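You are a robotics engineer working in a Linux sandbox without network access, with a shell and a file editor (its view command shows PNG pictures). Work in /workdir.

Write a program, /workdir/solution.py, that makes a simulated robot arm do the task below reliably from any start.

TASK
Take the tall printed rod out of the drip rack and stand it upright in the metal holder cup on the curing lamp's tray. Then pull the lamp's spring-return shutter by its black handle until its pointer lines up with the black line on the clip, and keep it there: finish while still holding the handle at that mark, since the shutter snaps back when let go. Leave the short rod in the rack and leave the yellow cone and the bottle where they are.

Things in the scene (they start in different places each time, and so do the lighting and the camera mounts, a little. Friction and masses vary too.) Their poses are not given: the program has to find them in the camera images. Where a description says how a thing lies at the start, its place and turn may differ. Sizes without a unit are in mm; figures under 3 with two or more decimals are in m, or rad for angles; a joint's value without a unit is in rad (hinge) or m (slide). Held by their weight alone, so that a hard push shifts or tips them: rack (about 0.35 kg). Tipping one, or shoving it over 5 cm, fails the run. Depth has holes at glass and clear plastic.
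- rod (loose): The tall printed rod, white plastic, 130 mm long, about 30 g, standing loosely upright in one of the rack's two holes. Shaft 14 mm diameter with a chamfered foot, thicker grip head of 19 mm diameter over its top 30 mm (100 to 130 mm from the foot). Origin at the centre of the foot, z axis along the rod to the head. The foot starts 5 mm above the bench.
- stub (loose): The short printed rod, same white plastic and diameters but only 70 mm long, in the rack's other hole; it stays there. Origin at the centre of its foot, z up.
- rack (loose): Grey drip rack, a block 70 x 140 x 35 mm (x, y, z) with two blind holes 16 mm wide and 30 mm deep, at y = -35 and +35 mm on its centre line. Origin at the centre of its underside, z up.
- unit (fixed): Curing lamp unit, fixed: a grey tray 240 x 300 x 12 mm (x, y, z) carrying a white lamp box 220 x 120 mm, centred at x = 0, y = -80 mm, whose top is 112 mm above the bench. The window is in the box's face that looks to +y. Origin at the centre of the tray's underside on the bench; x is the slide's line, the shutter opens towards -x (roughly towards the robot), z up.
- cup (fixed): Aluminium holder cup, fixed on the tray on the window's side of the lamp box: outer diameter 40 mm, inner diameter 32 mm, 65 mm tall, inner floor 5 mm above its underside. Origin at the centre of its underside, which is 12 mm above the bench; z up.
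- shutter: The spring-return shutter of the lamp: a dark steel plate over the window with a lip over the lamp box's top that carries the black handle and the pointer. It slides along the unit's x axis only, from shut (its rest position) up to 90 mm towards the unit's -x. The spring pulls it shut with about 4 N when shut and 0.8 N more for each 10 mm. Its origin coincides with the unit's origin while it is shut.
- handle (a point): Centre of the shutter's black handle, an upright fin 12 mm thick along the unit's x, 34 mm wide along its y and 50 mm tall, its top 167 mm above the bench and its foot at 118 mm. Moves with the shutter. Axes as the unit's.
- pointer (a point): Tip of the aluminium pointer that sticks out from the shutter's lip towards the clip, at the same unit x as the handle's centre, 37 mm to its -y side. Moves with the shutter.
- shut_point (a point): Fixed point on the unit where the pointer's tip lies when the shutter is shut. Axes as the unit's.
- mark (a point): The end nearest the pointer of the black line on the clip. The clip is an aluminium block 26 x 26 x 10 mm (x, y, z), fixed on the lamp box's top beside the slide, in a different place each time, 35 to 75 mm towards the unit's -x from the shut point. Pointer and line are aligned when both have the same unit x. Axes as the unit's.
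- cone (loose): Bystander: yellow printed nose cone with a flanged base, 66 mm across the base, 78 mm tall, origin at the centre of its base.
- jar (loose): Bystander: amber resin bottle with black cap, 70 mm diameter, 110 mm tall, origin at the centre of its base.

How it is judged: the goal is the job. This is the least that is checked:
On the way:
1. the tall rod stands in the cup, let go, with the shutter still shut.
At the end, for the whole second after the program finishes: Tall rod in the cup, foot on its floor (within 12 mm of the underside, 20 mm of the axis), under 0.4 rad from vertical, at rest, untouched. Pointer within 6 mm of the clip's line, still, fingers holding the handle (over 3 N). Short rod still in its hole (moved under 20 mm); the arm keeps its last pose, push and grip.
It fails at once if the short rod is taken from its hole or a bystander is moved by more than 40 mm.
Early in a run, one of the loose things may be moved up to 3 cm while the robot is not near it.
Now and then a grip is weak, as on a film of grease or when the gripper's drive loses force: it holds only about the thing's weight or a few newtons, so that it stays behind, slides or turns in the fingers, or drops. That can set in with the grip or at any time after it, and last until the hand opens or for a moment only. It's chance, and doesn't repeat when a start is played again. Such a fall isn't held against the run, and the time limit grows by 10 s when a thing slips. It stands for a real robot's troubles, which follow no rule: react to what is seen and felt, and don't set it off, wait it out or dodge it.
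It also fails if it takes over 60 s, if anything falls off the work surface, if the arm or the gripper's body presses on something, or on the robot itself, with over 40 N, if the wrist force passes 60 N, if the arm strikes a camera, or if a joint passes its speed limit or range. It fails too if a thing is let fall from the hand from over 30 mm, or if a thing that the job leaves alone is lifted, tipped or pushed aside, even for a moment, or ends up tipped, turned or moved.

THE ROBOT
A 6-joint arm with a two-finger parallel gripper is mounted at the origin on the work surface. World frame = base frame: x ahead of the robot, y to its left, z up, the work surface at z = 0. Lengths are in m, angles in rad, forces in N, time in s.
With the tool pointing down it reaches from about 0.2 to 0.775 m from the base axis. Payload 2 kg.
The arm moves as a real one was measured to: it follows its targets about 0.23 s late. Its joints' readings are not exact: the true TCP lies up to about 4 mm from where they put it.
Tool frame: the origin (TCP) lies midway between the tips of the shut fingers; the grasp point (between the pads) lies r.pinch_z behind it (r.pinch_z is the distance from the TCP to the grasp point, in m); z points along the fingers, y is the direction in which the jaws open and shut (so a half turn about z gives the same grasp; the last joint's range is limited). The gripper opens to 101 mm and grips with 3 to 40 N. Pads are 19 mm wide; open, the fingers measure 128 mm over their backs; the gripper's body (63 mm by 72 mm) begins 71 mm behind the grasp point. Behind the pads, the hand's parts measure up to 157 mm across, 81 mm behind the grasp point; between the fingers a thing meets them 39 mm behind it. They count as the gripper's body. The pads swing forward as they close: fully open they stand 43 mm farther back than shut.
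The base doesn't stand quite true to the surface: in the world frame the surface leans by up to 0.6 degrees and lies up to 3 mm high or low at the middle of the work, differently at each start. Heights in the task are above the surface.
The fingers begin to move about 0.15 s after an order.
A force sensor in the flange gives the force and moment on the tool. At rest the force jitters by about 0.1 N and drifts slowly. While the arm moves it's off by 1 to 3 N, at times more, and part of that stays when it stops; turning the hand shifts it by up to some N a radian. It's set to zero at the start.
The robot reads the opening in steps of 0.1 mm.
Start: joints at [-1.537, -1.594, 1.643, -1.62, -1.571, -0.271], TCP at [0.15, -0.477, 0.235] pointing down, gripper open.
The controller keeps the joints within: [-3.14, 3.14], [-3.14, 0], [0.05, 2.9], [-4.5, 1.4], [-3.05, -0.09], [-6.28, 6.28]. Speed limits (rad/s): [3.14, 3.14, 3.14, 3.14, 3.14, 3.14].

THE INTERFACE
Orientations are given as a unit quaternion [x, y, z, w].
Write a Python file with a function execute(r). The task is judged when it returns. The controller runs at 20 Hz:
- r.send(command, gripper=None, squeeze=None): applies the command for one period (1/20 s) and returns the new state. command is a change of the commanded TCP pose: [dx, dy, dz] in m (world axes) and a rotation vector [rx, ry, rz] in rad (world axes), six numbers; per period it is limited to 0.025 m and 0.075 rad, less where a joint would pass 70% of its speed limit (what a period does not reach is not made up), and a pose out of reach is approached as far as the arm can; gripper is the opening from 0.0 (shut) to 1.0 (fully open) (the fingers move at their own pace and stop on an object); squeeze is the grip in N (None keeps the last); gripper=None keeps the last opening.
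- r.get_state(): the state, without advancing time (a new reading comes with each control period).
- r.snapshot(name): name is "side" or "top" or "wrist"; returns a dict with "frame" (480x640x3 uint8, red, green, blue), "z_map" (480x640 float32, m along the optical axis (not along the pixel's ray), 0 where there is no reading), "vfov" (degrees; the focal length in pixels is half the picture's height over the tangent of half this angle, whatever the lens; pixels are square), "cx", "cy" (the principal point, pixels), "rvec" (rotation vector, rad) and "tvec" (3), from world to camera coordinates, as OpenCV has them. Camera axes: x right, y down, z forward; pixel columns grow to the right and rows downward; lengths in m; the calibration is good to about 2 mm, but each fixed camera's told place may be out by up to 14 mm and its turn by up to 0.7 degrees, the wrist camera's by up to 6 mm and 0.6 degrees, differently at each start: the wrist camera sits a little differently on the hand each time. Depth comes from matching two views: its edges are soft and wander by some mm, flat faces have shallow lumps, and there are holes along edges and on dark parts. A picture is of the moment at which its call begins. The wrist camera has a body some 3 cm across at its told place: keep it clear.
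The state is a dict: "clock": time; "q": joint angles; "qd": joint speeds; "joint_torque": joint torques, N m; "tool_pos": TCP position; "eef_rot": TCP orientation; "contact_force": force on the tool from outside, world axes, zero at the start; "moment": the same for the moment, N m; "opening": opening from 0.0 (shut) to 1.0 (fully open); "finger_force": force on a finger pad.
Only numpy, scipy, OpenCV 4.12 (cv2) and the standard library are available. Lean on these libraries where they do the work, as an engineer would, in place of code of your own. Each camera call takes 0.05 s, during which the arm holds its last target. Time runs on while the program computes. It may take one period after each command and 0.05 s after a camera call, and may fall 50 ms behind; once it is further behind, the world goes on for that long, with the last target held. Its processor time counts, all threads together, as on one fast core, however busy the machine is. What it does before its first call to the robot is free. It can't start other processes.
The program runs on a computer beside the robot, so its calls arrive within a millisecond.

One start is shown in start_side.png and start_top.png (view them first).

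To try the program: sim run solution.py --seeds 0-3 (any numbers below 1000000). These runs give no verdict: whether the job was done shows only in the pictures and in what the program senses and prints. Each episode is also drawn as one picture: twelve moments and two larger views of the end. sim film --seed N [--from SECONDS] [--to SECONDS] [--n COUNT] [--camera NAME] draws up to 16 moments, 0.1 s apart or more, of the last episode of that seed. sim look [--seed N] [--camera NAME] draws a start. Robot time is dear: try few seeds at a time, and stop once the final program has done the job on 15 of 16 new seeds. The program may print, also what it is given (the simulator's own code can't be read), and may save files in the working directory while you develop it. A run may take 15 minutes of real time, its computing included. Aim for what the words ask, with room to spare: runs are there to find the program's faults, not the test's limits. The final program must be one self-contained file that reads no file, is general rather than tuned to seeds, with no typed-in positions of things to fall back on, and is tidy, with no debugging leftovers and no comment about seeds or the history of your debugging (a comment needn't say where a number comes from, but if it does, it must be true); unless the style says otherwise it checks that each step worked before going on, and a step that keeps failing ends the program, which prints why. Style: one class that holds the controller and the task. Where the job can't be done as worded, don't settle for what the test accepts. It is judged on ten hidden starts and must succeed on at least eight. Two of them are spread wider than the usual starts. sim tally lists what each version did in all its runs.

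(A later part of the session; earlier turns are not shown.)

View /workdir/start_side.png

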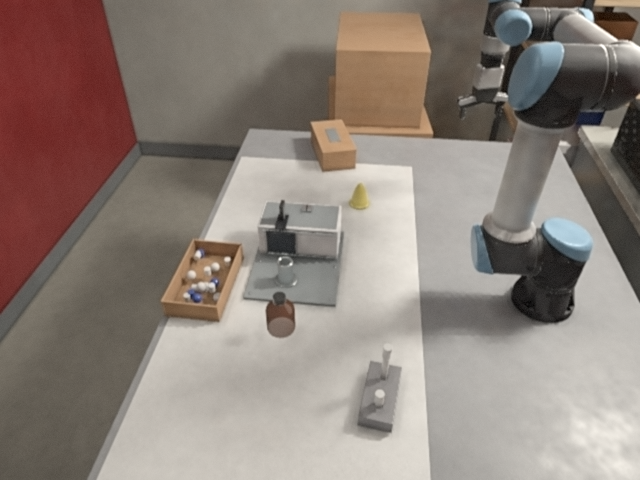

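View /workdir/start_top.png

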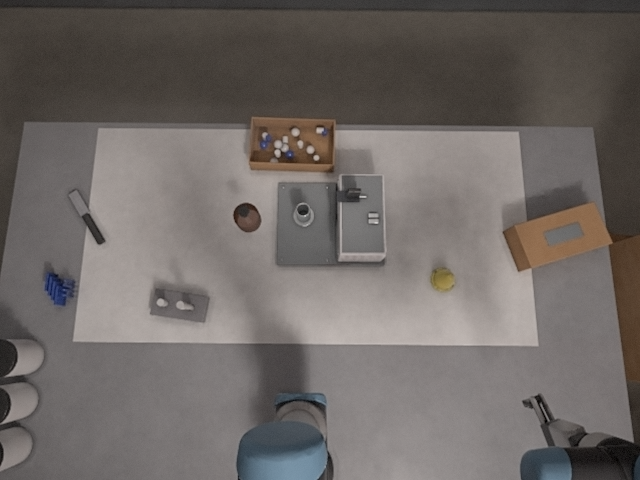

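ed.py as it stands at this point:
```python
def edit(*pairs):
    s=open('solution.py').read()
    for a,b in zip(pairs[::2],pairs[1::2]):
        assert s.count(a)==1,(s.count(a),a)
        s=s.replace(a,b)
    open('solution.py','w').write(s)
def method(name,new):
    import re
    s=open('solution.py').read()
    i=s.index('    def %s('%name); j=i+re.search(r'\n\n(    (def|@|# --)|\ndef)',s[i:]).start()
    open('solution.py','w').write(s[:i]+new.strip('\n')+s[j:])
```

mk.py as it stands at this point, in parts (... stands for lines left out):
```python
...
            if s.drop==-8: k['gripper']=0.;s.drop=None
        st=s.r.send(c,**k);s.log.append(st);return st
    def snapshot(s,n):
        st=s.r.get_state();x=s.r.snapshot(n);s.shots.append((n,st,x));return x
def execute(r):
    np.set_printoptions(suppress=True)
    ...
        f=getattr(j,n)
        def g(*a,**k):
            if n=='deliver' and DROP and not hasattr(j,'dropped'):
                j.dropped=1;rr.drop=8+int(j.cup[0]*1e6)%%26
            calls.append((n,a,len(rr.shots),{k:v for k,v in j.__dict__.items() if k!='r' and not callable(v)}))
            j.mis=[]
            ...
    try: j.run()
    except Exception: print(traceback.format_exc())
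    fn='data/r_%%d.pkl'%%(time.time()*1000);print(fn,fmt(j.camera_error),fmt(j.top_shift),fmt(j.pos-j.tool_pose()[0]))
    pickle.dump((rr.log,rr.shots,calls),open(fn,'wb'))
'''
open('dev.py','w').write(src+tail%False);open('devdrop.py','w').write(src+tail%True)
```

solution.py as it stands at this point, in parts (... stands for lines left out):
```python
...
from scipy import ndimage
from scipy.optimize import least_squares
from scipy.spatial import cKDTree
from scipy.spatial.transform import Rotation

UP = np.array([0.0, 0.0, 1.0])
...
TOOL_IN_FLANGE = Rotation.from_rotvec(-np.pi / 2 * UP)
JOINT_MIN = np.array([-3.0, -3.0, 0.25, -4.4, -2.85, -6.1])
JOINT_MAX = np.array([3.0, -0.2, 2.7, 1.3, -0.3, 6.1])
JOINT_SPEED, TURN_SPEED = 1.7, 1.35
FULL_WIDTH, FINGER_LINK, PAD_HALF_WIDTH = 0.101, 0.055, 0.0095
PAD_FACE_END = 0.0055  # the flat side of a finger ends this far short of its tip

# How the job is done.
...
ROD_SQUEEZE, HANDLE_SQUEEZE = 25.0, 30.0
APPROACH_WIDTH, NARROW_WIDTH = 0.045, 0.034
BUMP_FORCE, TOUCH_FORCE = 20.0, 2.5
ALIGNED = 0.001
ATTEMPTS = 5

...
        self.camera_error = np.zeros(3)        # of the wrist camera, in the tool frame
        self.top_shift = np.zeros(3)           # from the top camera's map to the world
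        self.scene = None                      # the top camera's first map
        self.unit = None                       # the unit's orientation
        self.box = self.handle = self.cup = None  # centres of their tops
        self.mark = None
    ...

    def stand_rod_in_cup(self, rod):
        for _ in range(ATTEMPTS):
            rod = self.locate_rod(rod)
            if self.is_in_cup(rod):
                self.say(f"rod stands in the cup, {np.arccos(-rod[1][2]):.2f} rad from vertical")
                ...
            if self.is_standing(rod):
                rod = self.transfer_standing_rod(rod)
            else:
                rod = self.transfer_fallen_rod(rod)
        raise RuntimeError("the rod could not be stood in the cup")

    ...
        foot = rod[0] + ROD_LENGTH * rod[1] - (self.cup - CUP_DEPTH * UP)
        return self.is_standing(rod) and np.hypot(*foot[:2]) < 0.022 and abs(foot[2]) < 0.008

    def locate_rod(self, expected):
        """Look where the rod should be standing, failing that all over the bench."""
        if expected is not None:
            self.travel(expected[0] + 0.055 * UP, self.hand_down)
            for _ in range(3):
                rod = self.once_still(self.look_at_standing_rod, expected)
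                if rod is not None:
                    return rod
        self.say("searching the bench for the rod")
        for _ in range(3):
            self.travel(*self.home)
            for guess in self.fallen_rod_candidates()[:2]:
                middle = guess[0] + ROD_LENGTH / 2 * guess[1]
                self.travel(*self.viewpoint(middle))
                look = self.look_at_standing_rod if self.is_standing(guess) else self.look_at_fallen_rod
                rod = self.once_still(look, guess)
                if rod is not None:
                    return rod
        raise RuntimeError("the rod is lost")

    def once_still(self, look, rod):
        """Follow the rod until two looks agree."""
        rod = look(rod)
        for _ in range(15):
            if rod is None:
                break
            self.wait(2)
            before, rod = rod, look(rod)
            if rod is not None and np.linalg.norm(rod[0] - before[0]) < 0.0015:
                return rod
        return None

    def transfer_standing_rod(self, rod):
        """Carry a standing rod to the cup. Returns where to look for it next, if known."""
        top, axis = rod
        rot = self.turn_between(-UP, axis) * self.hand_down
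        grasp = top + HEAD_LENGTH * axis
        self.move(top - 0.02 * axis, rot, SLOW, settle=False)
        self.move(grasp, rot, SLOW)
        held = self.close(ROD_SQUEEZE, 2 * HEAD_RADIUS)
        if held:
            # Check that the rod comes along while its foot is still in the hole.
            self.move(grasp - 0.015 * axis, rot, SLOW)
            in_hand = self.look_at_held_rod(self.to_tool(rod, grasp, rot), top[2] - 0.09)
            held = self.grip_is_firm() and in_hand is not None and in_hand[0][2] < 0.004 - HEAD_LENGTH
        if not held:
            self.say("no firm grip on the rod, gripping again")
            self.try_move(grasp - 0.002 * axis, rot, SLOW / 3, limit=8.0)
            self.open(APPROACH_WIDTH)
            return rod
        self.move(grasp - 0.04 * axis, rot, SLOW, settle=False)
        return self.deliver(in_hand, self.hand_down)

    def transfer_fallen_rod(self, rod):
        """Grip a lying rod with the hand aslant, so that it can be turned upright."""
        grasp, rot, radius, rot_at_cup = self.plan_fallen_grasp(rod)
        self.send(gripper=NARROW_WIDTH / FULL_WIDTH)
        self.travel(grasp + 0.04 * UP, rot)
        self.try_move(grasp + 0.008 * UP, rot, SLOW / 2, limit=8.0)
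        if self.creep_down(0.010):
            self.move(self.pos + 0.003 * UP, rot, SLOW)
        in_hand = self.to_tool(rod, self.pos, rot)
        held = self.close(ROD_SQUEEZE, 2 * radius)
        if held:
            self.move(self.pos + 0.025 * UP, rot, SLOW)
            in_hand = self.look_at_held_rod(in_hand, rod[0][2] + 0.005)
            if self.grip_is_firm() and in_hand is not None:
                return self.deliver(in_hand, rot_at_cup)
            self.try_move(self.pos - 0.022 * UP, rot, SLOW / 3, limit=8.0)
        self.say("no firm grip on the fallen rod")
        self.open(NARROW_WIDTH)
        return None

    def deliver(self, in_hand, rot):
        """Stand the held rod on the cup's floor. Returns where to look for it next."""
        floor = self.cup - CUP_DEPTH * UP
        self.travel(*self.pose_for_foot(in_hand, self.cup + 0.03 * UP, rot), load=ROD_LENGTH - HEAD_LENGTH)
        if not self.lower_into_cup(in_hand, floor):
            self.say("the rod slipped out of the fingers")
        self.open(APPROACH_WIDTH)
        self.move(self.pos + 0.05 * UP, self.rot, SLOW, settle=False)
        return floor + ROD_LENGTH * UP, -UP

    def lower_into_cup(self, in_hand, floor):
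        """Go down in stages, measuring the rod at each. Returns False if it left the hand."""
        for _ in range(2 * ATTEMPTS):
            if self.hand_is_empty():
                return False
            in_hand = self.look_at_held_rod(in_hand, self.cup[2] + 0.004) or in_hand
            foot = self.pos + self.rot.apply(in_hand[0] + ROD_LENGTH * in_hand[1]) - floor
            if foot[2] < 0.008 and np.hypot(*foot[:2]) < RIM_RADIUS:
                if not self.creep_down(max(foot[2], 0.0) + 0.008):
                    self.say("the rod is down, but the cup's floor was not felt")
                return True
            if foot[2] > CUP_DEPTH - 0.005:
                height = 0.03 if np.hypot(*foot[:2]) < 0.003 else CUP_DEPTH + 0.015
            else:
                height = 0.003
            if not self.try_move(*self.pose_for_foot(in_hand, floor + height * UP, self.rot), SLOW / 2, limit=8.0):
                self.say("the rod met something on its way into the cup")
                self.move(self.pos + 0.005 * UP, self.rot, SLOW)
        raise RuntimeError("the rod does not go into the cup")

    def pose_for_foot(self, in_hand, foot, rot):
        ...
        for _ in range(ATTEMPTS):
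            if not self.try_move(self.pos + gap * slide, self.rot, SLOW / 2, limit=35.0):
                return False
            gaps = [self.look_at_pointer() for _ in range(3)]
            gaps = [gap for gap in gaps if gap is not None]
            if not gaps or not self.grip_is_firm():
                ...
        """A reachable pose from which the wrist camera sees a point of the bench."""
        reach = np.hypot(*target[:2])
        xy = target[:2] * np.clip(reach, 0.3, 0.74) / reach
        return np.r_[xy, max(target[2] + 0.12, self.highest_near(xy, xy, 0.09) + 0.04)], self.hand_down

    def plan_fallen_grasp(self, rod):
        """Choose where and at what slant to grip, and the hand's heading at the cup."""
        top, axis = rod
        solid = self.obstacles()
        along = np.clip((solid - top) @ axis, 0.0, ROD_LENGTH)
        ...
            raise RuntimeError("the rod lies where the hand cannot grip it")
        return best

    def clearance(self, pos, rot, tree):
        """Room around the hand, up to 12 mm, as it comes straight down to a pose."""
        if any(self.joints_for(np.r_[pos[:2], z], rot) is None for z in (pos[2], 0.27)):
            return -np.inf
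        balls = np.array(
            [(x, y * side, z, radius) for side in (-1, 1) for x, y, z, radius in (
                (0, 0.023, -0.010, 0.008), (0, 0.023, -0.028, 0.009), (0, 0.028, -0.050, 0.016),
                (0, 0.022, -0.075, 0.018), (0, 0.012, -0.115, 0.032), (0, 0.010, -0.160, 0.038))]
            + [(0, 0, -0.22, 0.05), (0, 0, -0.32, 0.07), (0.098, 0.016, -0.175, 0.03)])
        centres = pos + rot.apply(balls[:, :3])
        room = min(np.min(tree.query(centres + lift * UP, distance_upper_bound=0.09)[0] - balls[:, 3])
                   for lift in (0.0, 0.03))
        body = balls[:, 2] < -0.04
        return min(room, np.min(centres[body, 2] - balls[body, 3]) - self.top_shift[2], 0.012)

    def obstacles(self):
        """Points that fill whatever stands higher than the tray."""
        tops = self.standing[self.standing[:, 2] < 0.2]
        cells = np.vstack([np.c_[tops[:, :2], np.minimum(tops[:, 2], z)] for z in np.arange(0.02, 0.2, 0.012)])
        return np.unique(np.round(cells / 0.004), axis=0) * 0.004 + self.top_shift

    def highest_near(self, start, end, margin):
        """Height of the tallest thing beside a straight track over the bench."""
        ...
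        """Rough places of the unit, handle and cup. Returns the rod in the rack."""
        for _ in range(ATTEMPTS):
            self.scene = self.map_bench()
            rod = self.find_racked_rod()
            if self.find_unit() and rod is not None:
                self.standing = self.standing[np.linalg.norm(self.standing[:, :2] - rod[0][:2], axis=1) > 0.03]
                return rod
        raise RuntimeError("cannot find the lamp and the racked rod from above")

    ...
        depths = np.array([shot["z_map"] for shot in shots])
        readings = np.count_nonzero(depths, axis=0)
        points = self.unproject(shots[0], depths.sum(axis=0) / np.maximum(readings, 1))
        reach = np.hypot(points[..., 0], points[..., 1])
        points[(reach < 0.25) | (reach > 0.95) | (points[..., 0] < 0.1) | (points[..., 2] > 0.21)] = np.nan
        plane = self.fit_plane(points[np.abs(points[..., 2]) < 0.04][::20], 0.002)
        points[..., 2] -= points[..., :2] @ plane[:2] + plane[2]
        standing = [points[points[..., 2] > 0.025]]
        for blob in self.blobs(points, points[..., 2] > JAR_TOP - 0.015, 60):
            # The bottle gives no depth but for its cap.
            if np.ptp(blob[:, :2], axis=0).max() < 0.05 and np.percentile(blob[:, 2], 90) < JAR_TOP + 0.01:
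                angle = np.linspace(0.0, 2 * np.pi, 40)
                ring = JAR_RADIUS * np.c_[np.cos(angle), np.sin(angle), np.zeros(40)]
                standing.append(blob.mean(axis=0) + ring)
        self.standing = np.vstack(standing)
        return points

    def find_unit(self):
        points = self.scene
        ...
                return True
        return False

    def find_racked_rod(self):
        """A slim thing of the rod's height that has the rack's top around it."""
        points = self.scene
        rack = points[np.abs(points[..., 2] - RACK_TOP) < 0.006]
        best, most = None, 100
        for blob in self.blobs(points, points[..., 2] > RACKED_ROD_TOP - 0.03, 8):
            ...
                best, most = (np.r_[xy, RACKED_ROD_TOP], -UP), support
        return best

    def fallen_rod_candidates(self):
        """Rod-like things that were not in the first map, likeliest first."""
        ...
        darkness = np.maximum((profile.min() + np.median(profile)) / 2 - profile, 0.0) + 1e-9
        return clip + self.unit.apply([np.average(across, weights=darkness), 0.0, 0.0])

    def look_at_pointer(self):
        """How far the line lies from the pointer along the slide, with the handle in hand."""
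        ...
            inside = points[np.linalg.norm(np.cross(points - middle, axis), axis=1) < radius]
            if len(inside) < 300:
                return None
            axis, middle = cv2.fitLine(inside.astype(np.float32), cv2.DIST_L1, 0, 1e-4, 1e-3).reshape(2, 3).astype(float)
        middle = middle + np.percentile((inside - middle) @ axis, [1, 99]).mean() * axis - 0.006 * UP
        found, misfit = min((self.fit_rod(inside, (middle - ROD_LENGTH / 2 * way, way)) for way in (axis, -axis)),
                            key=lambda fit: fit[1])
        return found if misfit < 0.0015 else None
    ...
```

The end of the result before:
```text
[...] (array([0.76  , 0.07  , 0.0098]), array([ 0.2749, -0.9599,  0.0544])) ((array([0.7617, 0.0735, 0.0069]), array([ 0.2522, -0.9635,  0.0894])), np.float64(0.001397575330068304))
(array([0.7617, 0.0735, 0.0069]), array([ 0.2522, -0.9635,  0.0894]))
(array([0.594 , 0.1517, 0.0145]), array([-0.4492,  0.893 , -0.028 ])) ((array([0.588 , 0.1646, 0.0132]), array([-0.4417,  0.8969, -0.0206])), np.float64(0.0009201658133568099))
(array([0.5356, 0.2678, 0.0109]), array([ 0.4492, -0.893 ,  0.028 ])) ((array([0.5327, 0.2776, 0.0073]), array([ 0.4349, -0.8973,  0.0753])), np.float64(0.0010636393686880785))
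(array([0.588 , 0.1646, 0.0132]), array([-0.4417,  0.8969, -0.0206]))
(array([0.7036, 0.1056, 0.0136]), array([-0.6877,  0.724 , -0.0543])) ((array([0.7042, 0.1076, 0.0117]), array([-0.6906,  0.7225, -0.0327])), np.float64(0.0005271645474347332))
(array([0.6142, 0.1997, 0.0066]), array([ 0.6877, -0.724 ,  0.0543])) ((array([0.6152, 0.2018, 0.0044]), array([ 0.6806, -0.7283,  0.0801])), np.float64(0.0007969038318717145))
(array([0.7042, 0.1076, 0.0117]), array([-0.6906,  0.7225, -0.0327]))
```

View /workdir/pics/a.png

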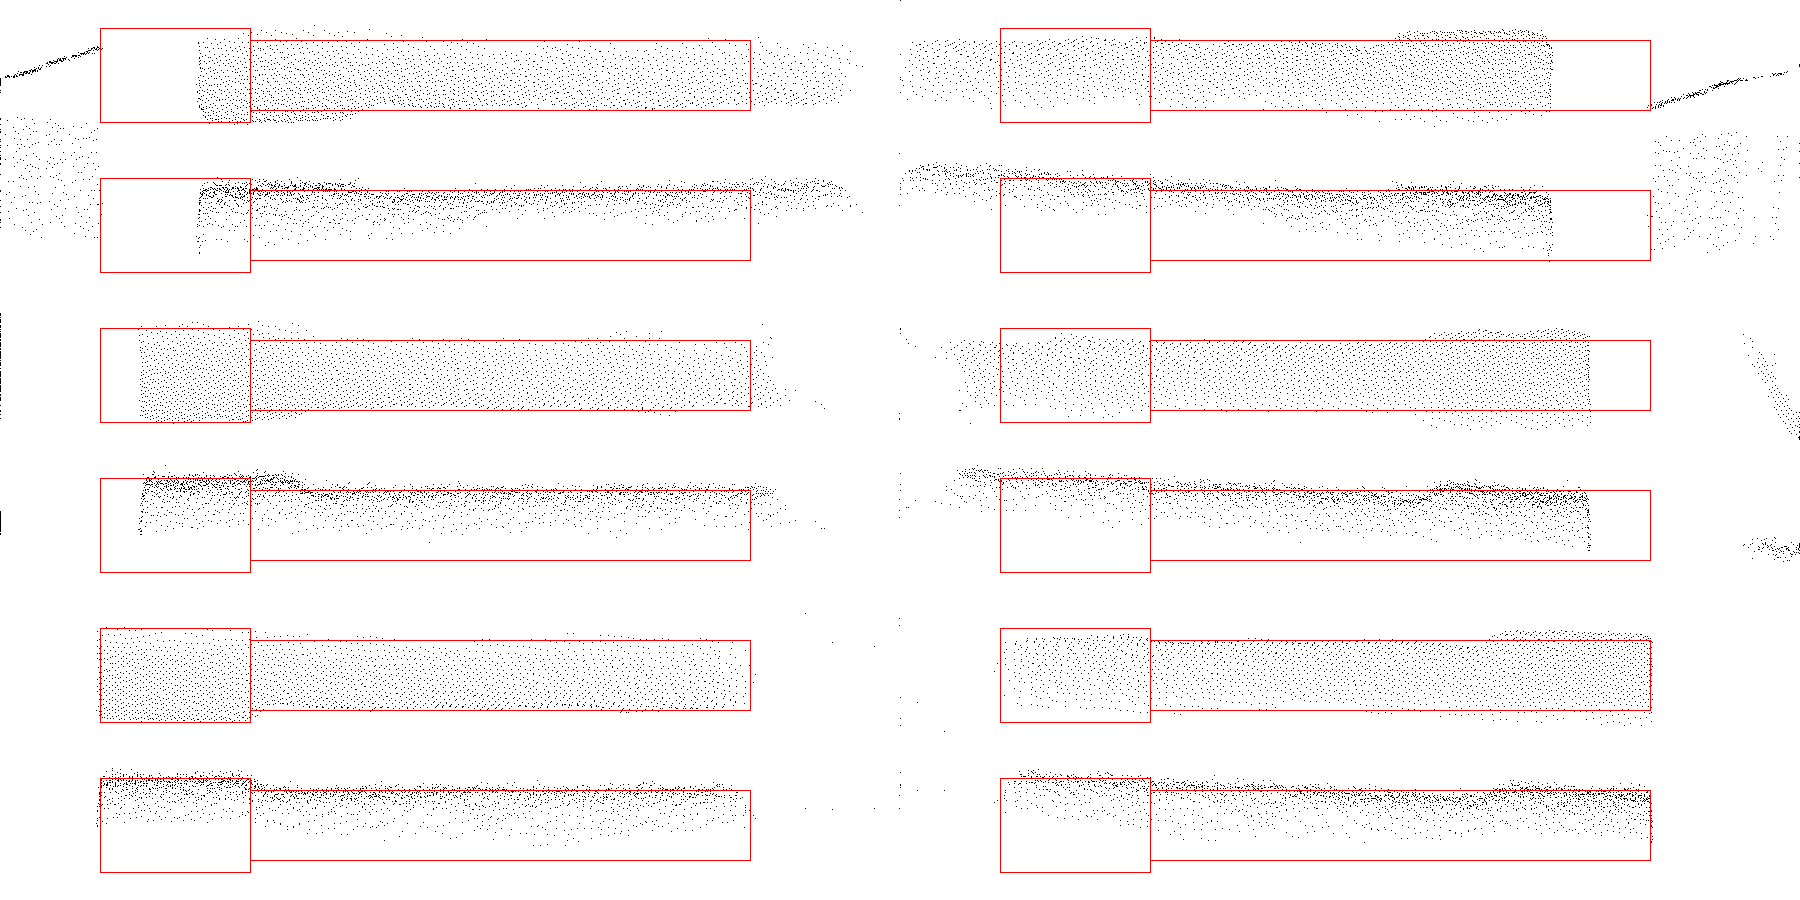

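```bash
cd /workdir; python3 - <<'E'
from ed import *
edit('''        middle = middle + np.percentile((inside - middle) @ axis, [1, 99]).mean() * axis - 0.006 * UP
''','''        # Other things may lie in line with it: keep the fullest stretch of its length.
        along = (inside - middle) @ axis
        centre = max(np.arange(-0.04, 0.04, 0.001), key=lambda c: np.count_nonzero(np.abs(along - c) < ROD_LENGTH / 2))
        keep = np.abs(along - centre) < ROD_LENGTH / 2 + 0.002
        inside, middle = inside[keep], middle + np.percentile(along[keep], [1, 99]).mean() * axis - 0.006 * UP
''',
'''            axis, middle = cv2.fitLine(inside.astype(np.float32), cv2.DIST_L1, 0, 1e-4, 1e-3).reshape(2, 3).astype(float)
''','''            line = cv2.fitLine(inside[::5].astype(np.float32), cv2.DIST_L1, 0, 1e-4, 1e-3)
            axis, middle = line.reshape(2, 3).astype(float)
''',
'''tip

# How''','''tip
# Balls (x, y, z, radius in the tool frame) that stand for the fingers, the body and the camera.
HAND = np.array(
    [(0.0, y * side, z, radius) for side in (-1, 1) for y, z, radius in (
        (0.023, -0.010, 0.008), (0.023, -0.028, 0.009), (0.028, -0.050, 0.016),
        (0.022, -0.075, 0.018), (0.012, -0.115, 0.032), (0.010, -0.160, 0.038))]
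    + [(0.0, 0.0, -0.22, 0.05), (0.098, 0.016, -0.175, 0.03)])

# How''',
'''        self.unit = None   ''','''        self.standing = None                   # tops of what stands on the bench, in its last map
        self.unit = None   ''',
'in_hand[0][2] < 0.004 - HEAD_LENGTH','in_hand[0][2] < 0.003 - HEAD_LENGTH',
'self.cup[2] + 0.004) or','self.cup[2] + 0.008) or',
'''        self.move(grasp - 0.04 * axis, rot, SLOW, settle=False)
''','''        self.move(grasp - 0.035 * axis, rot, SLOW, settle=False)
''')
method('locate_rod','''
    def locate_rod(self, expected):
        """Look where the rod should be, failing that all over the bench."""
        rod = None if expected is None else self.inspect_rod(expected)
        for attempt in range(ATTEMPTS):
            if rod is not None:
                return rod
            self.say("searching the bench for the rod")
            if attempt:
                self.travel(*self.home)
            # While the arm may hide part of the bench, only a good match is followed up.
            for guess in self.rod_candidates(0.12 if attempt else 0.05)[:2]:
                rod = rod or self.inspect_rod(guess)
        raise RuntimeError("the rod is lost")

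    def inspect_rod(self, guess):
        """Bring the wrist camera over a guess. Returns the rod once it is still, or None."""
        if self.is_standing(guess):
            look, spot = self.look_at_standing_rod, guess[0] + 0.055 * UP
        else:
            look = self.look_at_fallen_rod
            spot = guess[0] + ROD_LENGTH / 2 * guess[1] + self.hand_down.apply([-0.02, 0.0, -0.16])
        reach = np.hypot(*spot[:2])
        spot[:2] *= np.clip(reach, 0.3, 0.76) / reach
        spot[2] = max(spot[2], self.safe_height([(spot, self.hand_down)]))
        self.travel(spot, self.hand_down)
        rod, misses = None, 0
        for _ in range(25):
            before, rod = rod, look(guess)
            if rod is None:
                misses += 1
                if misses == 3:
                    break
            elif before is not None and np.linalg.norm(rod[0] - before[0]) < 0.0012:
                return rod
            guess = rod or guess
            self.wait(2)
        return None
''')
s=open('solution.py').read()
import re
def drop(name):
    method(name,'    #DROP')
    edit('    #DROP\n\n','')
drop('once_still');drop('viewpoint')
method('transfer_fallen_rod','''
    def transfer_fallen_rod(self, rod):
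        """Grip a lying rod with the hand aslant, so that it can be turned upright.

        Where there is no room for such a grip, the rod is first laid in the open.
        """
        tree = self.obstacles(rod)
        grasp, rot, radius, rot_at_cup = self.plan_fallen_grasp(rod, tree)
        self.send(gripper=NARROW_WIDTH / FULL_WIDTH)
        self.travel(grasp + 0.035 * UP, rot)
        if not self.try_move(grasp + 0.005 * UP, rot, SLOW / 2, limit=8.0) or self.creep_down(0.006):
            self.move(self.pos + 0.003 * UP, rot, SLOW)
        grasp = self.pos
        if self.close(ROD_SQUEEZE, 2 * radius):
            self.move(grasp + 0.025 * UP, rot, SLOW)
            in_hand = self.look_at_held_rod(self.to_tool(rod, grasp, rot), grasp[2] + 0.008)
            if self.grip_is_firm() and in_hand is not None:
                return self.lay_in_the_open(in_hand, tree) if rot_at_cup is None else self.deliver(in_hand, rot_at_cup)
            self.try_move(grasp + 0.003 * UP, rot, SLOW / 3, limit=8.0)
        self.say("no firm grip on the fallen rod")
        self.open(NARROW_WIDTH)
        return rod

    def lay_in_the_open(self, in_hand, tree):
        """Lay the held rod on a free part of the bench, foot away from the robot. Returns it."""
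        self.say("laying the rod in the open for a better grip")
        bare = self.scene[np.abs(self.scene[..., 2]) < 0.003][::25] + self.top_shift
        bare = bare[np.abs(np.hypot(bare[:, 0], bare[:, 1]) - 0.54) < 0.1]
        raised = ndimage.median_filter(np.nan_to_num(self.scene[..., 2]), 5) > 0.007
        low = cKDTree(self.scene[raised & np.isfinite(self.scene[..., 2])] + self.top_shift)
        room = np.minimum(tree.query(bare)[0], low.query(bare)[0])
        spot = bare[np.argmax(np.minimum(room, 0.12) - 0.05 * np.linalg.norm(bare - self.pos, axis=1))]
        best, least_turn = None, np.inf
        for heading in np.arctan2(spot[1], spot[0]) + np.array([-1.2, -0.8, 0.8, 1.2]):
            axis = np.array([np.cos(heading), np.sin(heading), 0.0])
            rod = spot + (HEAD_RADIUS + 0.008) * UP - ROD_LENGTH / 2 * axis, axis
            jaws = np.sign(in_hand[1][0]) * np.cross(axis, UP)
            rot = Rotation.align_vectors([axis, jaws], [in_hand[1], [0, 1, 0]])[0]
            pos, turn = rod[0] - rot.apply(in_hand[0]), (rot * self.rot.inv()).magnitude()
            if turn < least_turn and self.clearance(pos, rot, tree) > 0:
                best, least_turn = (pos, rot, rod), turn
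        if best is None:
            raise RuntimeError("no free place to lay the rod")
        pos, rot, rod = best
        if self.travel(pos, rot, in_hand):
            self.creep_down(0.018)
        self.open(NARROW_WIDTH)
        return rod
''')
method('deliver','''
    def deliver(self, in_hand, rot):
        """Stand the held rod on the cup's floor. Returns where to look for it next, if known."""
        floor = self.cup - CUP_DEPTH * UP
        arrived = self.travel(*self.pose_for_foot(in_hand, self.cup + 0.03 * UP, rot), in_hand)
        if not (arrived and self.lower_into_cup(in_hand, floor)):
            self.say("the rod slipped out of the fingers")
        self.open(APPROACH_WIDTH)
        if np.linalg.norm((self.pos - self.cup)[:2]) > 0.05:
            self.wait(10)  # for the rod to come to rest
            return None
        self.move(np.r_[self.pos[:2], max(self.pos[2], floor[2] + ROD_LENGTH + 0.03)], self.rot, SLOW, settle=False)
        return floor + ROD_LENGTH * UP, -UP
''')
method('plan_fallen_grasp','''
    def plan_fallen_grasp(self, rod, tree):
        """Choose where and at what slant to grip a lying rod.

        Returns the tool's position and orientation, the rod's radius there, and the
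        orientation at the cup, which is None if the grip only serves to shift the rod.
        """
        for stations, to_cup in (((0.015, 0.046), True), ((0.015, 0.05, 0.07, 0.09, 0.11), False)):
            best, best_score = None, -np.inf
            for station, slant in itertools.product(stations, np.radians([30, 45, 60, 75, 90, -45, -60, -75, -90])):
                radius = HEAD_RADIUS if station < HEAD_LENGTH else SHAFT_RADIUS
                axis = np.array([np.sin(slant), 0.0, np.cos(slant)])
                depth = radius - 0.001 - PAD_HALF_WIDTH * np.cos(slant)
                in_hand = -depth * UP - station * axis, axis
                room, pos, rot = self.roomiest_pick(rod, in_hand, tree)
                rot_at_cup = None
                if to_cup and room > LEAST_ROOM:
                    room_at_cup, rot_at_cup = self.roomiest_place(in_hand, tree)
                    room = min(room, room_at_cup)
                score = room - 0.004 * abs(abs(slant) - np.pi / 4) - 0.003 * (slant < 0) - 0.1 * station
                if room > LEAST_ROOM and score > best_score:
                    best, best_score = (pos, rot, radius, rot_at_cup), score
            if best is not None:
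                return best
        raise RuntimeError("the rod lies where the hand cannot grip it")

    def roomiest_pick(self, rod, in_hand, tree):
        """(room, position, orientation) of the best roll about the rod for a grip."""
        level = np.sign(in_hand[1][0]) * np.cross(rod[1], UP)
        options = []
        for roll in (0.0, -0.25, 0.25):
            jaws = Rotation.from_rotvec(roll * rod[1]).apply(level)
            rot = Rotation.align_vectors([rod[1], jaws], [in_hand[1], [0, 1, 0]])[0]
            pos = rod[0] - rot.apply(in_hand[0])
            options.append((self.clearance(pos, rot, tree) - 0.025 * abs(roll), pos, rot))
        return max(options, key=lambda option: option[0])

    def roomiest_place(self, in_hand, tree):
        """(room, orientation) of the hand's best heading with the rod in the cup."""
        options = []
        for heading in np.radians(np.arange(-180, 180, 20)):
            rot = Rotation.from_rotvec(heading * UP) * self.hand_down
            pos, rot = self.pose_for_foot(in_hand, self.cup - CUP_DEPTH * UP, rot)
            options.append((self.clearance(pos, rot, tree) - 0.0002 * abs(heading), rot))
        return max(options, key=lambda option: option[0])
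''')
method('clearance','''
    def clearance(self, pos, rot, tree):
        """Room around the hand and forearm, up to 12 mm, as they come straight down to a pose."""
        joints = self.joints_for(pos, rot)
        if joints is None or self.joints_for(np.r_[pos[:2], 0.28], rot) is None:
            return -np.inf
        elbow, *wrist = (self.arm_frame(joints[:n])[:3, 3] for n in (2, 3, 4, 5))
        forearm = np.linspace(elbow, wrist[0], 8)
        hand = pos + rot.apply(HAND[:, :3])
        if np.min(cdist(forearm, hand) - HAND[:, 3]) < ARM_RADIUS:
            return -np.inf
        centres = np.vstack([hand, forearm, wrist])
        radii = np.r_[HAND[:, 3], np.full(len(centres) - len(HAND), ARM_RADIUS)]
        room = min(np.min(tree.query(centres + lift * UP, distance_upper_bound=0.09)[0] - radii)
                   for lift in (0.0, 0.03))
        bulky = radii > 0.01
        return min(room, np.min(centres[bulky, 2] - radii[bulky]) - self.top_shift[2], 0.012)
''')
method('obstacles','''
    def obstacles(self, rod):
        """A search tree of points that fill whatever stands higher than the tray, but for the rod."""
        self.forget(rod)
        tops = self.standing + self.top_shift
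        return cKDTree(np.vstack([tops] + [tops[tops[:, 2] > z] * [1, 1, 0] + z * UP
                                           for z in np.arange(0.02, 0.2, 0.012)]))

    def forget(self, rod):
        """Take the rod out of the list of what stands on the bench."""
        track = rod[0] - self.top_shift + np.outer(np.linspace(0.0, ROD_LENGTH, 30), rod[1])
        distance = cdist(self.standing[:, :2], track[:, :2]).min(axis=1)
        if self.is_standing(rod):
            self.standing = self.standing[distance > 0.03]
        else:
            self.standing = self.standing[cdist(self.standing, track).min(axis=1) > 0.016]
''')
method('highest_near','''
    def safe_height(self, poses, in_hand=None):
        """The least tool height at which the hand and its rod pass over everything at these poses."""
        balls = HAND + [0.0, 0.0, 0.0, 0.02]
        if in_hand is not None:
            rod = in_hand[0] + np.outer(np.linspace(0.0, ROD_LENGTH, 5), in_hand[1])
            balls = np.vstack([balls, np.c_[rod, np.full(len(rod), 0.03)]])
        tops, height = self.standing + self.top_shift, 0.0
        for pos, rot in poses:
            offsets = rot.apply(balls[:, :3])
            over = cdist(pos[:2] + offsets[:, :2], tops[:, :2]) < balls[:, 3:] + 0.01
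            ground = np.where(over, tops[:, 2], TRAY_TOP).max(axis=1)
            height = max(height, np.max(ground + balls[:, 3] - offsets[:, 2]))
        return height
''')
method('fallen_rod_candidates','''
    def rod_candidates(self, tolerance):
        """A rod in the rack, and rod-like things that were not in the first map, likeliest first."""
        points = self.map_bench()
        racked = self.find_racked_rod(points)
        found = [] if racked is None else [(0.0, racked)]
        risen = ndimage.median_filter(np.nan_to_num(points[..., 2] - self.scene[..., 2]), 3) > 0.007
        risen = ndimage.binary_closing(risen, iterations=2) & np.isfinite(points[..., 2])
        for blob in self.blobs(points, risen, 30):
            middle = blob.mean(axis=0)
            axes = np.linalg.svd(blob - middle, full_matrices=False)[2]
            low, high = np.percentile((blob - middle) @ axes.T, [2, 98], axis=0)
            axis = axes[0] if axes[0, 2] < 0 else -axes[0]
            rod = middle + (low[0] + high[0]) / 2 * axes[0] - ROD_LENGTH / 2 * axis, axis
            if self.is_standing(rod):
                rod = blob[blob[:, 2] >= np.percentile(blob[:, 2], 85)].mean(axis=0), -UP
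                if abs(rod[0][2] - RACKED_ROD_TOP) > 0.02:
                    continue
            length, width = (high - low)[:2]
            found.append((abs(length - ROD_LENGTH) + 3 * abs(width - 2 * SHAFT_RADIUS), rod))
        found.sort(key=lambda item: item[0])
        return [(top + self.top_shift, axis) for misfit, (top, axis) in found if misfit < tolerance]
''')
method('path','''
    def poses_to(self, pos, rot, shares):
        """Poses at shares of a straight move on which the hand turns as its joints would."""
        start, end = self.joints_for(self.pos, self.rot), self.joints_for(pos, rot)
        if start is None or end is None:
            raise RuntimeError(f"{np.round(pos, 3)} is out of reach")
        return [(self.pos + share * (pos - self.pos),
                 Rotation.from_matrix(self.arm_frame(start + share * (end - start))[:3, :3]) * TOOL_IN_FLANGE)
                for share in shares]

    def path(self, pos, rot, speed):
        """A smooth move within the speed limits, one pose a period."""
        parts = 8
        probes = self.poses_to(pos, rot, np.linspace(0.0, 1.0, parts + 1))
        joints = [self.joints_for(*probe) for probe in probes]
        if any(q is None for q in joints):
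            raise RuntimeError(f"no way to {np.round(pos, 3)}")
        turn = max((a[1] * b[1].inv()).magnitude() for a, b in zip(probes, probes[1:]))
        distance = np.linalg.norm(pos - self.pos)
        time = np.pi / 2 * max(distance / speed, np.sqrt(distance), parts * turn / TURN_SPEED,
                               parts * np.abs(np.diff(np.unwrap(joints, axis=0), axis=0)).max() / JOINT_SPEED)
        phases = np.linspace(0.0, np.pi, int(time / PERIOD) + 3)[1:]
        return self.poses_to(pos, rot, (1 - np.cos(phases)) / 2)
''')
method('travel','''
    def travel(self, pos, rot, in_hand=None):
        """Go up, across and down, clear of all things. Returns False if a held rod is lost."""
        stops = []
        distance, turn = np.linalg.norm((pos - self.pos)[:2]), (rot * self.rot.inv()).magnitude()
        if distance > 0.015 or turn > 0.3:
            shares = np.linspace(0.0, 1.0, int(distance / 0.025 + turn / 0.2) + 2)
            height = self.safe_height(self.poses_to(pos, rot, shares), in_hand)
            stops = [(np.r_[p[:2], height], r) for p, r in ((self.pos, self.rot), (pos, rot)) if p[2] < height - 0.005]
        for stop in stops:
            self.move(*stop, settle=False)
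            if in_hand is not None and self.hand_is_empty():
                return False
        self.move(pos, rot)
        return True
''')
edit('ALIGNED = 0.001','ALIGNED, LEAST_ROOM = 0.001, -0.002',
'JOINT_SPEED, TURN_SPEED = 1.7, 1.35\n','JOINT_SPEED, TURN_SPEED = 1.7, 1.35\nARM_RADIUS = 0.075\n',
'from scipy.spatial.transform','from scipy.spatial.distance import cdist\nfrom scipy.spatial.transform',
'''self.find_racked_rod()
            if self.find_unit() and rod is not None:
                self.standing = self.standing[np.linalg.norm(self.standing[:, :2] - rod[0][:2], axis=1) > 0.03]
''','''self.find_racked_rod(self.scene)
            if self.find_unit() and rod is not None:
''',
'''    def find_racked_rod(self):
        """A slim thing of the rod's height that has the rack's top around it."""
        points = self.scene
''','''    def find_racked_rod(self, points):
        """A slim thing of the rod's height that has the rack's top around it."""
''',
'''        top, axis = rod
        rot = self.turn_between(-UP''','''        self.forget(rod)
        top, axis = rod
        rot = self.turn_between(-UP''',
'''        distance = cdist(self.standing[:, :2], track[:, :2]).min(axis=1)
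        if self.is_standing(rod):
            self.standing = self.standing[distance > 0.03]
        else:
            self.standing = self.standing[cdist(self.standing, track).min(axis=1) > 0.016]''',
'''        margin = 0.03 if self.is_standing(rod) else 0.016
        self.standing = self.standing[cdist(self.standing, track).min(axis=1) > margin]''',
'''        plane = self.fit_plane(points[np.abs(points[..., 2]) < 0.04]''','''        for centre, radius in zip(self.pos - self.top_shift + self.rot.apply(HAND[:, :3]), HAND[:, 3] + 0.03):
            if centre[2] - radius < 0.21:
                points[np.linalg.norm(points - centre, axis=-1) < radius] = np.nan
        plane = self.fit_plane(points[np.abs(points[..., 2]) < 0.04]''',
'''| (points[..., 0] < 0.1) | (points[..., 2] > 0.21)] = np.nan''','''| (points[..., 0] < 0.1) | arm] = np.nan''',
'''        reach = np.hypot(points[..., 0], points[..., 1])
''','''        reach = np.hypot(points[..., 0], points[..., 1])
        arm = points[..., 2] > 0.2
        for centre, radius in zip(self.pos - self.top_shift + self.rot.apply(HAND[:, :3]), HAND[:, 3] + 0.02):
            if centre[2] - radius < 0.2:
                arm |= np.linalg.norm(points - centre, axis=-1) < radius
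        arm = ndimage.binary_dilation(arm, iterations=4)
''','''        for centre, radius in zip(self.pos - self.top_shift + self.rot.apply(HAND[:, :3]), HAND[:, 3] + 0.03):
            if centre[2] - radius < 0.21:
                points[np.linalg.norm(points - centre, axis=-1) < radius] = np.nan
''','',
'''        standing = [points[points[..., 2] > 0.025]]''','''        if self.scene is not None:
            points[arm] = self.scene[arm]
        standing = [points[points[..., 2] > 0.025][::2]]''',
'''        self.standing = np.vstack(standing)
''','''        self.standing = np.vstack(standing)
        points[arm] = np.nan
''')
m=open('mk.py').read()
m=m.replace("s.shots.append((n,st,x))","s.shots.append((n,st,x))").replace("pickle.dump((rr.log,rr.shots,calls),open(fn,'wb'))","pickle.dump((rr.log,rr.shots[-6:],[]),open(fn,'wb'))").replace('fallen_rod_candidates','rod_candidates lay_in_the_open').replace(' look_at_pointer','').replace("8+int(j.cup[0]*1e6)%%26","12+int(j.cup[0]*1e6)%%26")
open('mk.py','w').write(m)
E
rm data/r_17991886*; python3 mk.py; sim run devdrop.py --seeds 4-8 | cut -c1-210 | grep -v 'look_at_lamp\|look_at_cup\|survey'
```

```text
seed 4: ran (44.06 s, 0.21 s of it while the program computed)
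  peaks (forces smoothed over 0.04 s; joint_speed as a share of its limit): {'wrist_N': 8.59, 'joint_speed': 0.47}
  printed:
    [  6.2 s]   look_at_standing_rod ([0.5486 0.2747 0.1392], [ 0.0114  0.0055 -0.9999]) ((845, 0.0004))
    [  6.3 s]   look_at_standing_rod ([0.5488 0.2746 0.1392], [ 0.0001  0.0047 -1.    ]) ((872, 0.0004))
    [  8.6 s]   close True (0.0172, 21.8625, [-0.6  1.5  2.8], [0.5488 0.2747 0.1092])
    [  9.4 s]   look_at_held_rod ([-0.0002 -0.0007 -0.0298], [0.0051 0.003  1.    ]) ((1976, 0.0004))
    [ 12.3 s] the rod slipped out of the fingers
    [ 13.0 s]   deliver ([ 0.6245 -0.0949  0.151 ], [-0. -0. -1.]) 
    [ 13.6 s]   look_at_standing_rod None ()
    [ 13.8 s]   look_at_standing_rod None ()
    [ 13.9 s]   look_at_standing_rod None ()
    [ 13.9 s] searching the bench for the rod
    [ 14.2 s]   rod_candidates (([ 0.7906 -0.0226  0.0183], [-0.4638  0.8852 -0.0351])) 
    [ 15.8 s]   look_at_fallen_rod ([ 0.7875 -0.0215  0.0126], [-0.4602  0.8875 -0.0244]) ((2130, 0.0006), (2130, 0.0009))
    [ 15.9 s]   look_at_fallen_rod ([ 0.7881 -0.021   0.0127], [-0.4667  0.884  -0.0269]) ((2079, 0.0006), (2079, 0.0008))
    [ 16.0 s]   plan_fallen_grasp ([0.767  0.0208 0.0081], R[ 0.1   0.32 -0.94][-0.51  0.83  0.22], 0.007, R[ 0.72 -0.65 -0.26][-0.19  0.17 -0.97]) 
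    [ 22.0 s]   creep_down False (0.034, 0.0, [3.9 3.3 1.3], [0.767  0.0208 0.0071])
    [ 22.5 s]   close True (0.0121, 23.3035, [3.3 3.  3.6], [0.767  0.0208 0.0071])
    [ 23.4 s]   look_at_held_rod ([-0.0453  0.0003 -0.0163], [ 0.9653 -0.0131  0.2607]) ((5041, 0.0005))
    [ 27.3 s]   look_at_held_rod ([-0.0446  0.0002 -0.0162], [ 0.9659 -0.0112  0.2585]) ((4858, 0.0005))
    [ 29.1 s]   look_at_held_rod ([-0.0442  0.0004 -0.0162], [ 0.9652 -0.0156  0.2609]) ((3313, 0.0005))
    [ 30.3 s]   look_at_held_rod ([-0.044   0.0002 -0.0161], [ 0.9656 -0.0119  0.2597]) ((2239, 0.0005))
    [ 31.8 s]   creep_down True (0.0121, 23.1211, [2.2 4.3 0.7], [ 0.6278 -0.0975  0.1013])
    [ 33.3 s]   deliver ([ 0.6245 -0.0949  0.151 ], [-0. -0. -1.]) 
    [ 37.2 s]   look_at_standing_rod ([ 0.6285 -0.094   0.1514], [-0.0177 -0.0022 -0.9998]) ((870, 0.0004))
    [ 37.3 s]   look_at_standing_rod ([ 0.6282 -0.0943  0.1514], [-0.002   0.0007 -1.    ]) ((843, 0.0004))
    [ 37.3 s] rod stands in the cup, 0.00 rad from vertical
    [ 40.4 s]   close True (0.0113, 26.7791, [-3.1  2.3  3.2], [ 0.5994 -0.2371  0.142 ])
    [ 42.8 s] holding the shutter with 26 N, pointer 0.1 mm from the line
    [ 42.8 s]   pull_to_mark True (0.0113, 26.3906, [ 8.5 -1.6  1.2], [ 0.5485 -0.2263  0.142 ])
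    data/r_1799214441582.pkl [0.0007 0.0008 0.005 ] [ 0.0133 -0.0018  0.0051] [-0.001   0.0004 -0.0005]
seed 5: stopped at 27.11 s: the force at the wrist passed 60 N (27.11 s, 0.28 s of it while the program computed)
  peaks (forces smoothed over 0.04 s; joint_speed as a share of its limit): {'wrist_N': 60.03, 'joint_speed': 0.45}
  printed:
    [  6.0 s]   look_at_standing_rod ([0.4422 0.3266 0.1396], [-0.0004  0.0178 -0.9998]) ((921, 0.0004))
    [  6.1 s]   look_at_standing_rod ([0.442  0.3266 0.1395], [ 0.0051  0.0144 -0.9999]) ((919, 0.0004))
    [  8.2 s]   close True (0.0172, 22.1185, [-0.1  0.1  3.9], [0.4422 0.327  0.1095])
    [  9.1 s]   look_at_held_rod ([-0.0002 -0.0001 -0.0296], [ 0.0045 -0.0016  1.    ]) ((1970, 0.0004))
    [ 11.6 s] the rod slipped out of the fingers
    [ 12.2 s]   deliver ([0.4792 0.1026 0.1495], [-0. -0. -1.]) 
    [ 12.9 s]   look_at_standing_rod None ()
    [ 13.1 s]   look_at_standing_rod None ()
    [ 13.2 s]   look_at_standing_rod None ()
    [ 13.2 s] searching the bench for the rod
    [ 13.4 s]   rod_candidates () 
    [ 13.4 s] searching the bench for the rod
    [ 16.6 s]   rod_candidates (([0.6171 0.2083 0.0151], [-0.6904  0.7225 -0.0377]), ([0.3214 0.7104 0.1071], [ 0.0861  0.5353 -0.8403])) 
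    [ 20.3 s]   look_at_fallen_rod ([0.6118 0.2133 0.0128], [-0.6852  0.7281 -0.0187]) ((2249, 0.0005), (2249, 0.0008))
    [ 20.5 s]   look_at_fallen_rod ([0.6119 0.2136 0.0129], [-0.6875  0.7259 -0.0185]) ((2203, 0.0006), (2203, 0.0008))
    [ 20.6 s]   plan_fallen_grasp ([0.6032 0.2259 0.0044], R[ 0.19  0.16 -0.97][-0.69  0.73 -0.02], 0.0095, R[-0.96  0.28  0.  ][-0.  0. -1.]) 
    [ 26.7 s]   creep_down False (0.034, 0.1889, [ 1.5 -4.   0.6], [0.6032 0.2259 0.0035])
seed 6: ran (49.57 s, 0.37 s of it while the program computed)
  peaks (forces smoothed over 0.04 s; joint_speed as a share of its limit): {'wrist_N': 7.41, 'joint_speed': 0.39}
  printed:
    [  6.2 s]   look_at_standing_rod ([0.5221 0.1899 0.1412], [ 0.0047  0.0107 -0.9999]) ((969, 0.0004))
    [  6.4 s]   look_at_standing_rod ([0.522  0.1901 0.1411], [ 0.0063  0.0058 -1.    ]) ((940, 0.0004))
    [  8.6 s]   close True (0.0172, 21.6001, [-0.4 -0.4  4.1], [0.5222 0.1903 0.1111])
    [  9.4 s]   look_at_held_rod ([-0.     -0.0004 -0.0292], [0.0044 0.0037 1.    ]) ((2190, 0.0004))
    [ 12.0 s] the rod slipped out of the fingers
    [ 12.7 s]   deliver ([ 0.6678 -0.0515  0.1515], [-0. -0. -1.]) 
    [ 13.3 s]   look_at_standing_rod None ()
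    [ 13.5 s]   look_at_standing_rod None ()
    [ 13.7 s]   look_at_standing_rod None ()
    [ 13.7 s] searching the bench for the rod
    [ 13.8 s]   rod_candidates () 
    [ 13.8 s] searching the bench for the rod
    [ 17.1 s]   rod_candidates (([ 0.6711 -0.0309  0.031 ], [-0.0909  0.9829 -0.1604])) 
    [ 20.4 s]   look_at_fallen_rod ([ 0.6691 -0.0213  0.0298], [-0.0759  0.9866 -0.1442]) ((2142, 0.0006), (2142, 0.0008))
    [ 20.6 s]   look_at_fallen_rod ([ 0.6691 -0.0218  0.03  ], [-0.0728  0.9865 -0.1465]) ((2152, 0.0006), (2152, 0.0008))
    [ 20.7 s]   plan_fallen_grasp ([ 0.6679 -0.0063  0.0218], R[-0.01  0.11 -0.99][-0.07  0.99  0.11], 0.0095, R[ 0.86  0.43 -0.26][-0.23 -0.12 -0.97]) 
    [ 27.4 s]   creep_down False (0.034, 0.0, [-3.  -4.6  0.3], [ 0.6679 -0.0063  0.0208])
    [ 27.9 s]   close True (0.0167, 22.704, [-3.9 -4.9  3.1], [ 0.6679 -0.0063  0.0208])
    [ 28.8 s]   look_at_held_rod ([-0.0161 -0.     -0.0095], [ 0.964  -0.0153  0.2654]) ((6179, 0.0005))
    [ 33.4 s]   look_at_held_rod ([-0.0158 -0.0002 -0.0096], [ 0.9643 -0.0112  0.2645]) ((6017, 0.0005))
    [ 35.2 s]   look_at_held_rod ([-0.0151 -0.0002 -0.0095], [ 0.9642 -0.0125  0.2648]) ((4259, 0.0005))
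    [ 36.4 s]   look_at_held_rod ([-0.0154  0.     -0.0094], [ 0.9649 -0.0174  0.2621]) ((2962, 0.0005))
    [ 38.1 s]   creep_down True (0.0167, 22.4374, [ 0.9 -3.8  6. ], [ 0.6722 -0.0487  0.1304])
    [ 39.2 s]   deliver ([ 0.6678 -0.0515  0.1515], [-0. -0. -1.]) 
    [ 43.0 s]   look_at_standing_rod ([ 0.6718 -0.0497  0.1512], [-0.0022  0.0094 -1.    ]) ((909, 0.0004))
    [ 43.2 s]   look_at_standing_rod ([ 0.6716 -0.0493  0.1513], [ 0.0095  0.0002 -1.    ]) ((937, 0.0004))
    [ 43.2 s] rod stands in the cup, 0.01 rad from vertical
    [ 46.3 s]   close True (0.0113, 27.1616, [-2.4  0.4  3.4], [ 0.6794 -0.1871  0.1411])
    [ 48.3 s] holding the shutter with 27 N, pointer 0.1 mm from the line
    [ 48.3 s]   pull_to_mark True (0.0113, 26.6587, [ 8.5 -1.4  1.7], [ 0.6428 -0.1848  0.1411])
    data/r_1799214447874.pkl [ 0.0013  0.0026 -0.0042] [0.007  0.0005 0.0043] [-0.0009  0.0001 -0.0005]
seed 7: ran (43.18 s, 0.23 s of it while the program computed)
  peaks (forces smoothed over 0.04 s; joint_speed as a share of its limit): {'wrist_N': 9.88, 'joint_speed': 0.42}
  printed:
    [  6.8 s]   look_at_standing_rod ([0.4672 0.3372 0.1418], [-0.0015  0.0167 -0.9999]) ((990, 0.0004))
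    [  6.9 s]   look_at_standing_rod ([0.4677 0.3373 0.1418], [-0.0028  0.015  -0.9999]) ((982, 0.0004))
    [  9.1 s]   close True (0.0172, 22.3444, [ 0.6 -1.3  2.3], [0.4676 0.3377 0.1118])
    [ 10.0 s]   look_at_held_rod ([ 0.0007 -0.0003 -0.0294], [0.0008 0.0005 1.    ]) ((2125, 0.0004))
    [ 13.2 s] the rod slipped out of the fingers
    [ 13.8 s]   deliver ([ 0.6797 -0.0685  0.151 ], [-0. -0. -1.]) 
    [ 14.5 s]   look_at_standing_rod None ()
    [ 14.7 s]   look_at_standing_rod None ()
    [ 14.8 s]   look_at_standing_rod None ()
    [ 14.8 s] searching the bench for the rod
    [ 15.0 s]   rod_candidates (([0.6268 0.0213 0.0154], [-0.4215  0.9066 -0.0193])) 
    [ 16.4 s]   look_at_fallen_rod ([0.6282 0.0289 0.0147], [-0.4219  0.9065 -0.0172]) ((2233, 0.0006), (2233, 0.0009))
    [ 16.6 s]   look_at_fallen_rod ([0.6282 0.0289 0.0145], [-0.4224  0.9063 -0.0147]) ((2237, 0.0005), (2237, 0.0009))
    [ 16.8 s]   plan_fallen_grasp ([0.6213 0.0436 0.013 ], R[-0.29  0.63 -0.72][-0.3   0.65  0.7 ], 0.0095, R[ 0.1   0.7  -0.71][-0.1  -0.7  -0.71]) 
    [ 22.7 s]   creep_down False (0.034, 0.0, [-2.6 -2.8 -0.4], [0.6213 0.0436 0.0121])
    [ 23.1 s]   close True (0.0162, 23.8013, [-3.  -2.8  1.4], [0.6213 0.0436 0.0121])
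    [ 24.1 s]   look_at_held_rod ([-0.0147  0.0002 -0.0136], [ 0.6952 -0.0244  0.7184]) ((3939, 0.0004))
    [ 28.7 s]   look_at_held_rod ([-0.0144  0.0003 -0.0136], [ 0.6983 -0.025   0.7154]) ((3827, 0.0005))
    [ 30.4 s]   look_at_held_rod ([-0.0142  0.0004 -0.0135], [ 0.6976 -0.0261  0.716 ]) ((3164, 0.0005))
    [ 31.6 s]   look_at_held_rod ([-0.0144  0.0003 -0.0135], [ 0.6989 -0.0235  0.7149]) ((2473, 0.0005))
    [ 32.8 s]   creep_down True (0.0162, 23.813, [-0.4 -1.7  2.9], [ 0.6796 -0.0692  0.1302])
    [ 33.9 s]   deliver ([ 0.6797 -0.0685  0.151 ], [-0. -0. -1.]) 
    [ 35.6 s]   look_at_standing_rod ([ 0.6791 -0.0664  0.1511], [ 0.0078  0.0109 -0.9999]) ((875, 0.0004))
    [ 35.8 s]   look_at_standing_rod ([ 0.6808 -0.0678  0.151 ], [ 0.0013  0.0212 -0.9998]) ((881, 0.0004))
    [ 35.9 s]   look_at_standing_rod ([ 0.6794 -0.0672  0.151 ], [-0.0038  0.0201 -0.9998]) ((863, 0.0004))
    [ 36.1 s]   look_at_standing_rod ([ 0.6807 -0.0675  0.151 ], [-0.0051  0.0215 -0.9998]) ((860, 0.0004))
    [ 36.2 s]   look_at_standing_rod ([ 0.68   -0.0674  0.1511], [ 0.0033  0.0208 -0.9998]) ((848, 0.0004))
    [ 36.2 s] rod stands in the cup, 0.02 rad from vertical
    [ 39.3 s]   close True (0.0113, 28.0835, [ 3.  -1.3  0.8], [ 0.6703 -0.2127  0.1398])
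    [ 41.9 s] holding the shutter with 28 N, pointer 0.0 mm from the line
    [ 41.9 s]   pull_to_mark True (0.0113, 27.7824, [10.  -0.8 -2.6], [ 0.6072 -0.2045  0.1398])
    data/r_1799214441978.pkl [ 0.0008 -0.0009 -0.0013] [-0.0004  0.0004  0.0029] [-0.001  -0.0001 -0.0003]
seed 8: ran (48.82 s, 0.22 s of it while the program computed)
  peaks (forces smoothed over 0.04 s; joint_speed as a share of its limit): {'wrist_N': 9.3, 'joint_speed': 0.45}
  printed:
    [  6.5 s]   look_at_standing_rod ([0.5106 0.4212 0.137 ], [-0.0024 -0.0195 -0.9998]) ((906, 0.0004))
    [  6.7 s]   look_at_standing_rod ([0.5103 0.4208 0.1369], [-0.0099 -0.0183 -0.9998]) ((868, 0.0005))
    [  8.8 s]   close True (0.0172, 22.175, [0.3 0.5 2.3], [0.51   0.4202 0.1069])
    [  9.7 s]   look_at_held_rod ([ 0.0012  0.0004 -0.0297], [-0.0219 -0.0141  0.9997]) ((2036, 0.0003))
    [ 12.7 s] the rod slipped out of the fingers
    [ 13.3 s]   deliver ([0.4916 0.042  0.1499], [-0. -0. -1.]) 
    [ 14.1 s]   look_at_standing_rod None ()
    [ 14.2 s]   look_at_standing_rod None ()
    [ 14.4 s]   look_at_standing_rod None ()
    [ 14.4 s] searching the bench for the rod
    [ 14.6 s]   rod_candidates () 
    [ 14.6 s] searching the bench for the rod
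    [ 17.6 s]   rod_candidates (([0.4429 0.1345 0.0178], [ 0.4275  0.9025 -0.0523])) 
    [ 20.9 s]   look_at_fallen_rod ([0.4411 0.1381 0.013 ], [ 0.4387  0.8981 -0.0313]) ((2108, 0.0006), (2108, 0.0009))
    [ 21.0 s]   look_at_fallen_rod ([0.441  0.138  0.0129], [ 0.4363  0.8994 -0.0279]) ((2142, 0.0006), (2142, 0.0009))
    [ 21.2 s]   plan_fallen_grasp ([0.4481 0.1526 0.0112], R[ 0.3   0.62 -0.73][0.32 0.65 0.69], 0.0095, R[-0.1   0.7  -0.71][ 0.1  -0.7  -0.71]) 
    [ 28.3 s]   creep_down False (0.034, 0.0, [4.8 2.2 1.3], [0.4481 0.1526 0.0103])
    [ 28.8 s]   close True (0.0163, 23.7344, [4.8 2.5 3.7], [0.4481 0.1526 0.0103])
    [ 29.8 s]   look_at_held_rod ([-0.0145 -0.0003 -0.0148], [0.6995 0.0291 0.7141]) ((3700, 0.0005))
    [ 35.5 s]   look_at_held_rod ([-0.0144 -0.0004 -0.0146], [0.7063 0.0273 0.7073]) ((3602, 0.0005))
    [ 37.4 s]   look_at_held_rod ([-0.0144 -0.0004 -0.0146], [0.7067 0.0283 0.7069]) ((2987, 0.0005))
    [ 38.6 s]   look_at_held_rod ([-0.0142 -0.0002 -0.0144], [0.7072 0.0239 0.7066]) ((2327, 0.0005))
    [ 39.8 s]   creep_down True (0.0163, 23.8595, [-0.8  0.1  1.3], [0.4919 0.0422 0.1281])
    [ 40.9 s]   deliver ([0.4916 0.042  0.1499], [-0. -0. -1.]) 
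    [ 42.7 s]   look_at_standing_rod ([0.4941 0.045  0.15  ], [-0.0185 -0.0037 -0.9998]) ((871, 0.0004))
    [ 42.8 s]   look_at_standing_rod ([0.4934 0.0456 0.1499], [-0.021  -0.008  -0.9997]) ((892, 0.0004))
    [ 42.8 s] rod stands in the cup, 0.02 rad from vertical
    [ 46.0 s]   close True (0.0113, 27.3145, [1.9 0.7 1.5], [ 0.5787 -0.0904  0.1399])
    [ 47.5 s] holding the shutter with 27 N, pointer 0.4 mm from the line
    [ 47.5 s]   pull_to_mark True (0.0113, 27.174, [ 7.8 -0.6  0.3], [ 0.5387 -0.096   0.1399])
    data/r_1799214469332.pkl [-0.0007 -0.0013 -0.0003] [0.0009 0.0093 0.0029] [-0.001   0.0002 -0.0005]
seed 4 drawn, picture: /workdir/pics/film_23_4.png
seed 5 drawn, picture: /workdir/pics/film_23_5.png
seed 6 drawn, picture: /workdir/pics/film_23_6.png
seed 7 drawn, picture: /workdir/pics/film_23_7.png
seed 8 drawn, picture: /workdir/pics/film_23_8.png
5 run
```

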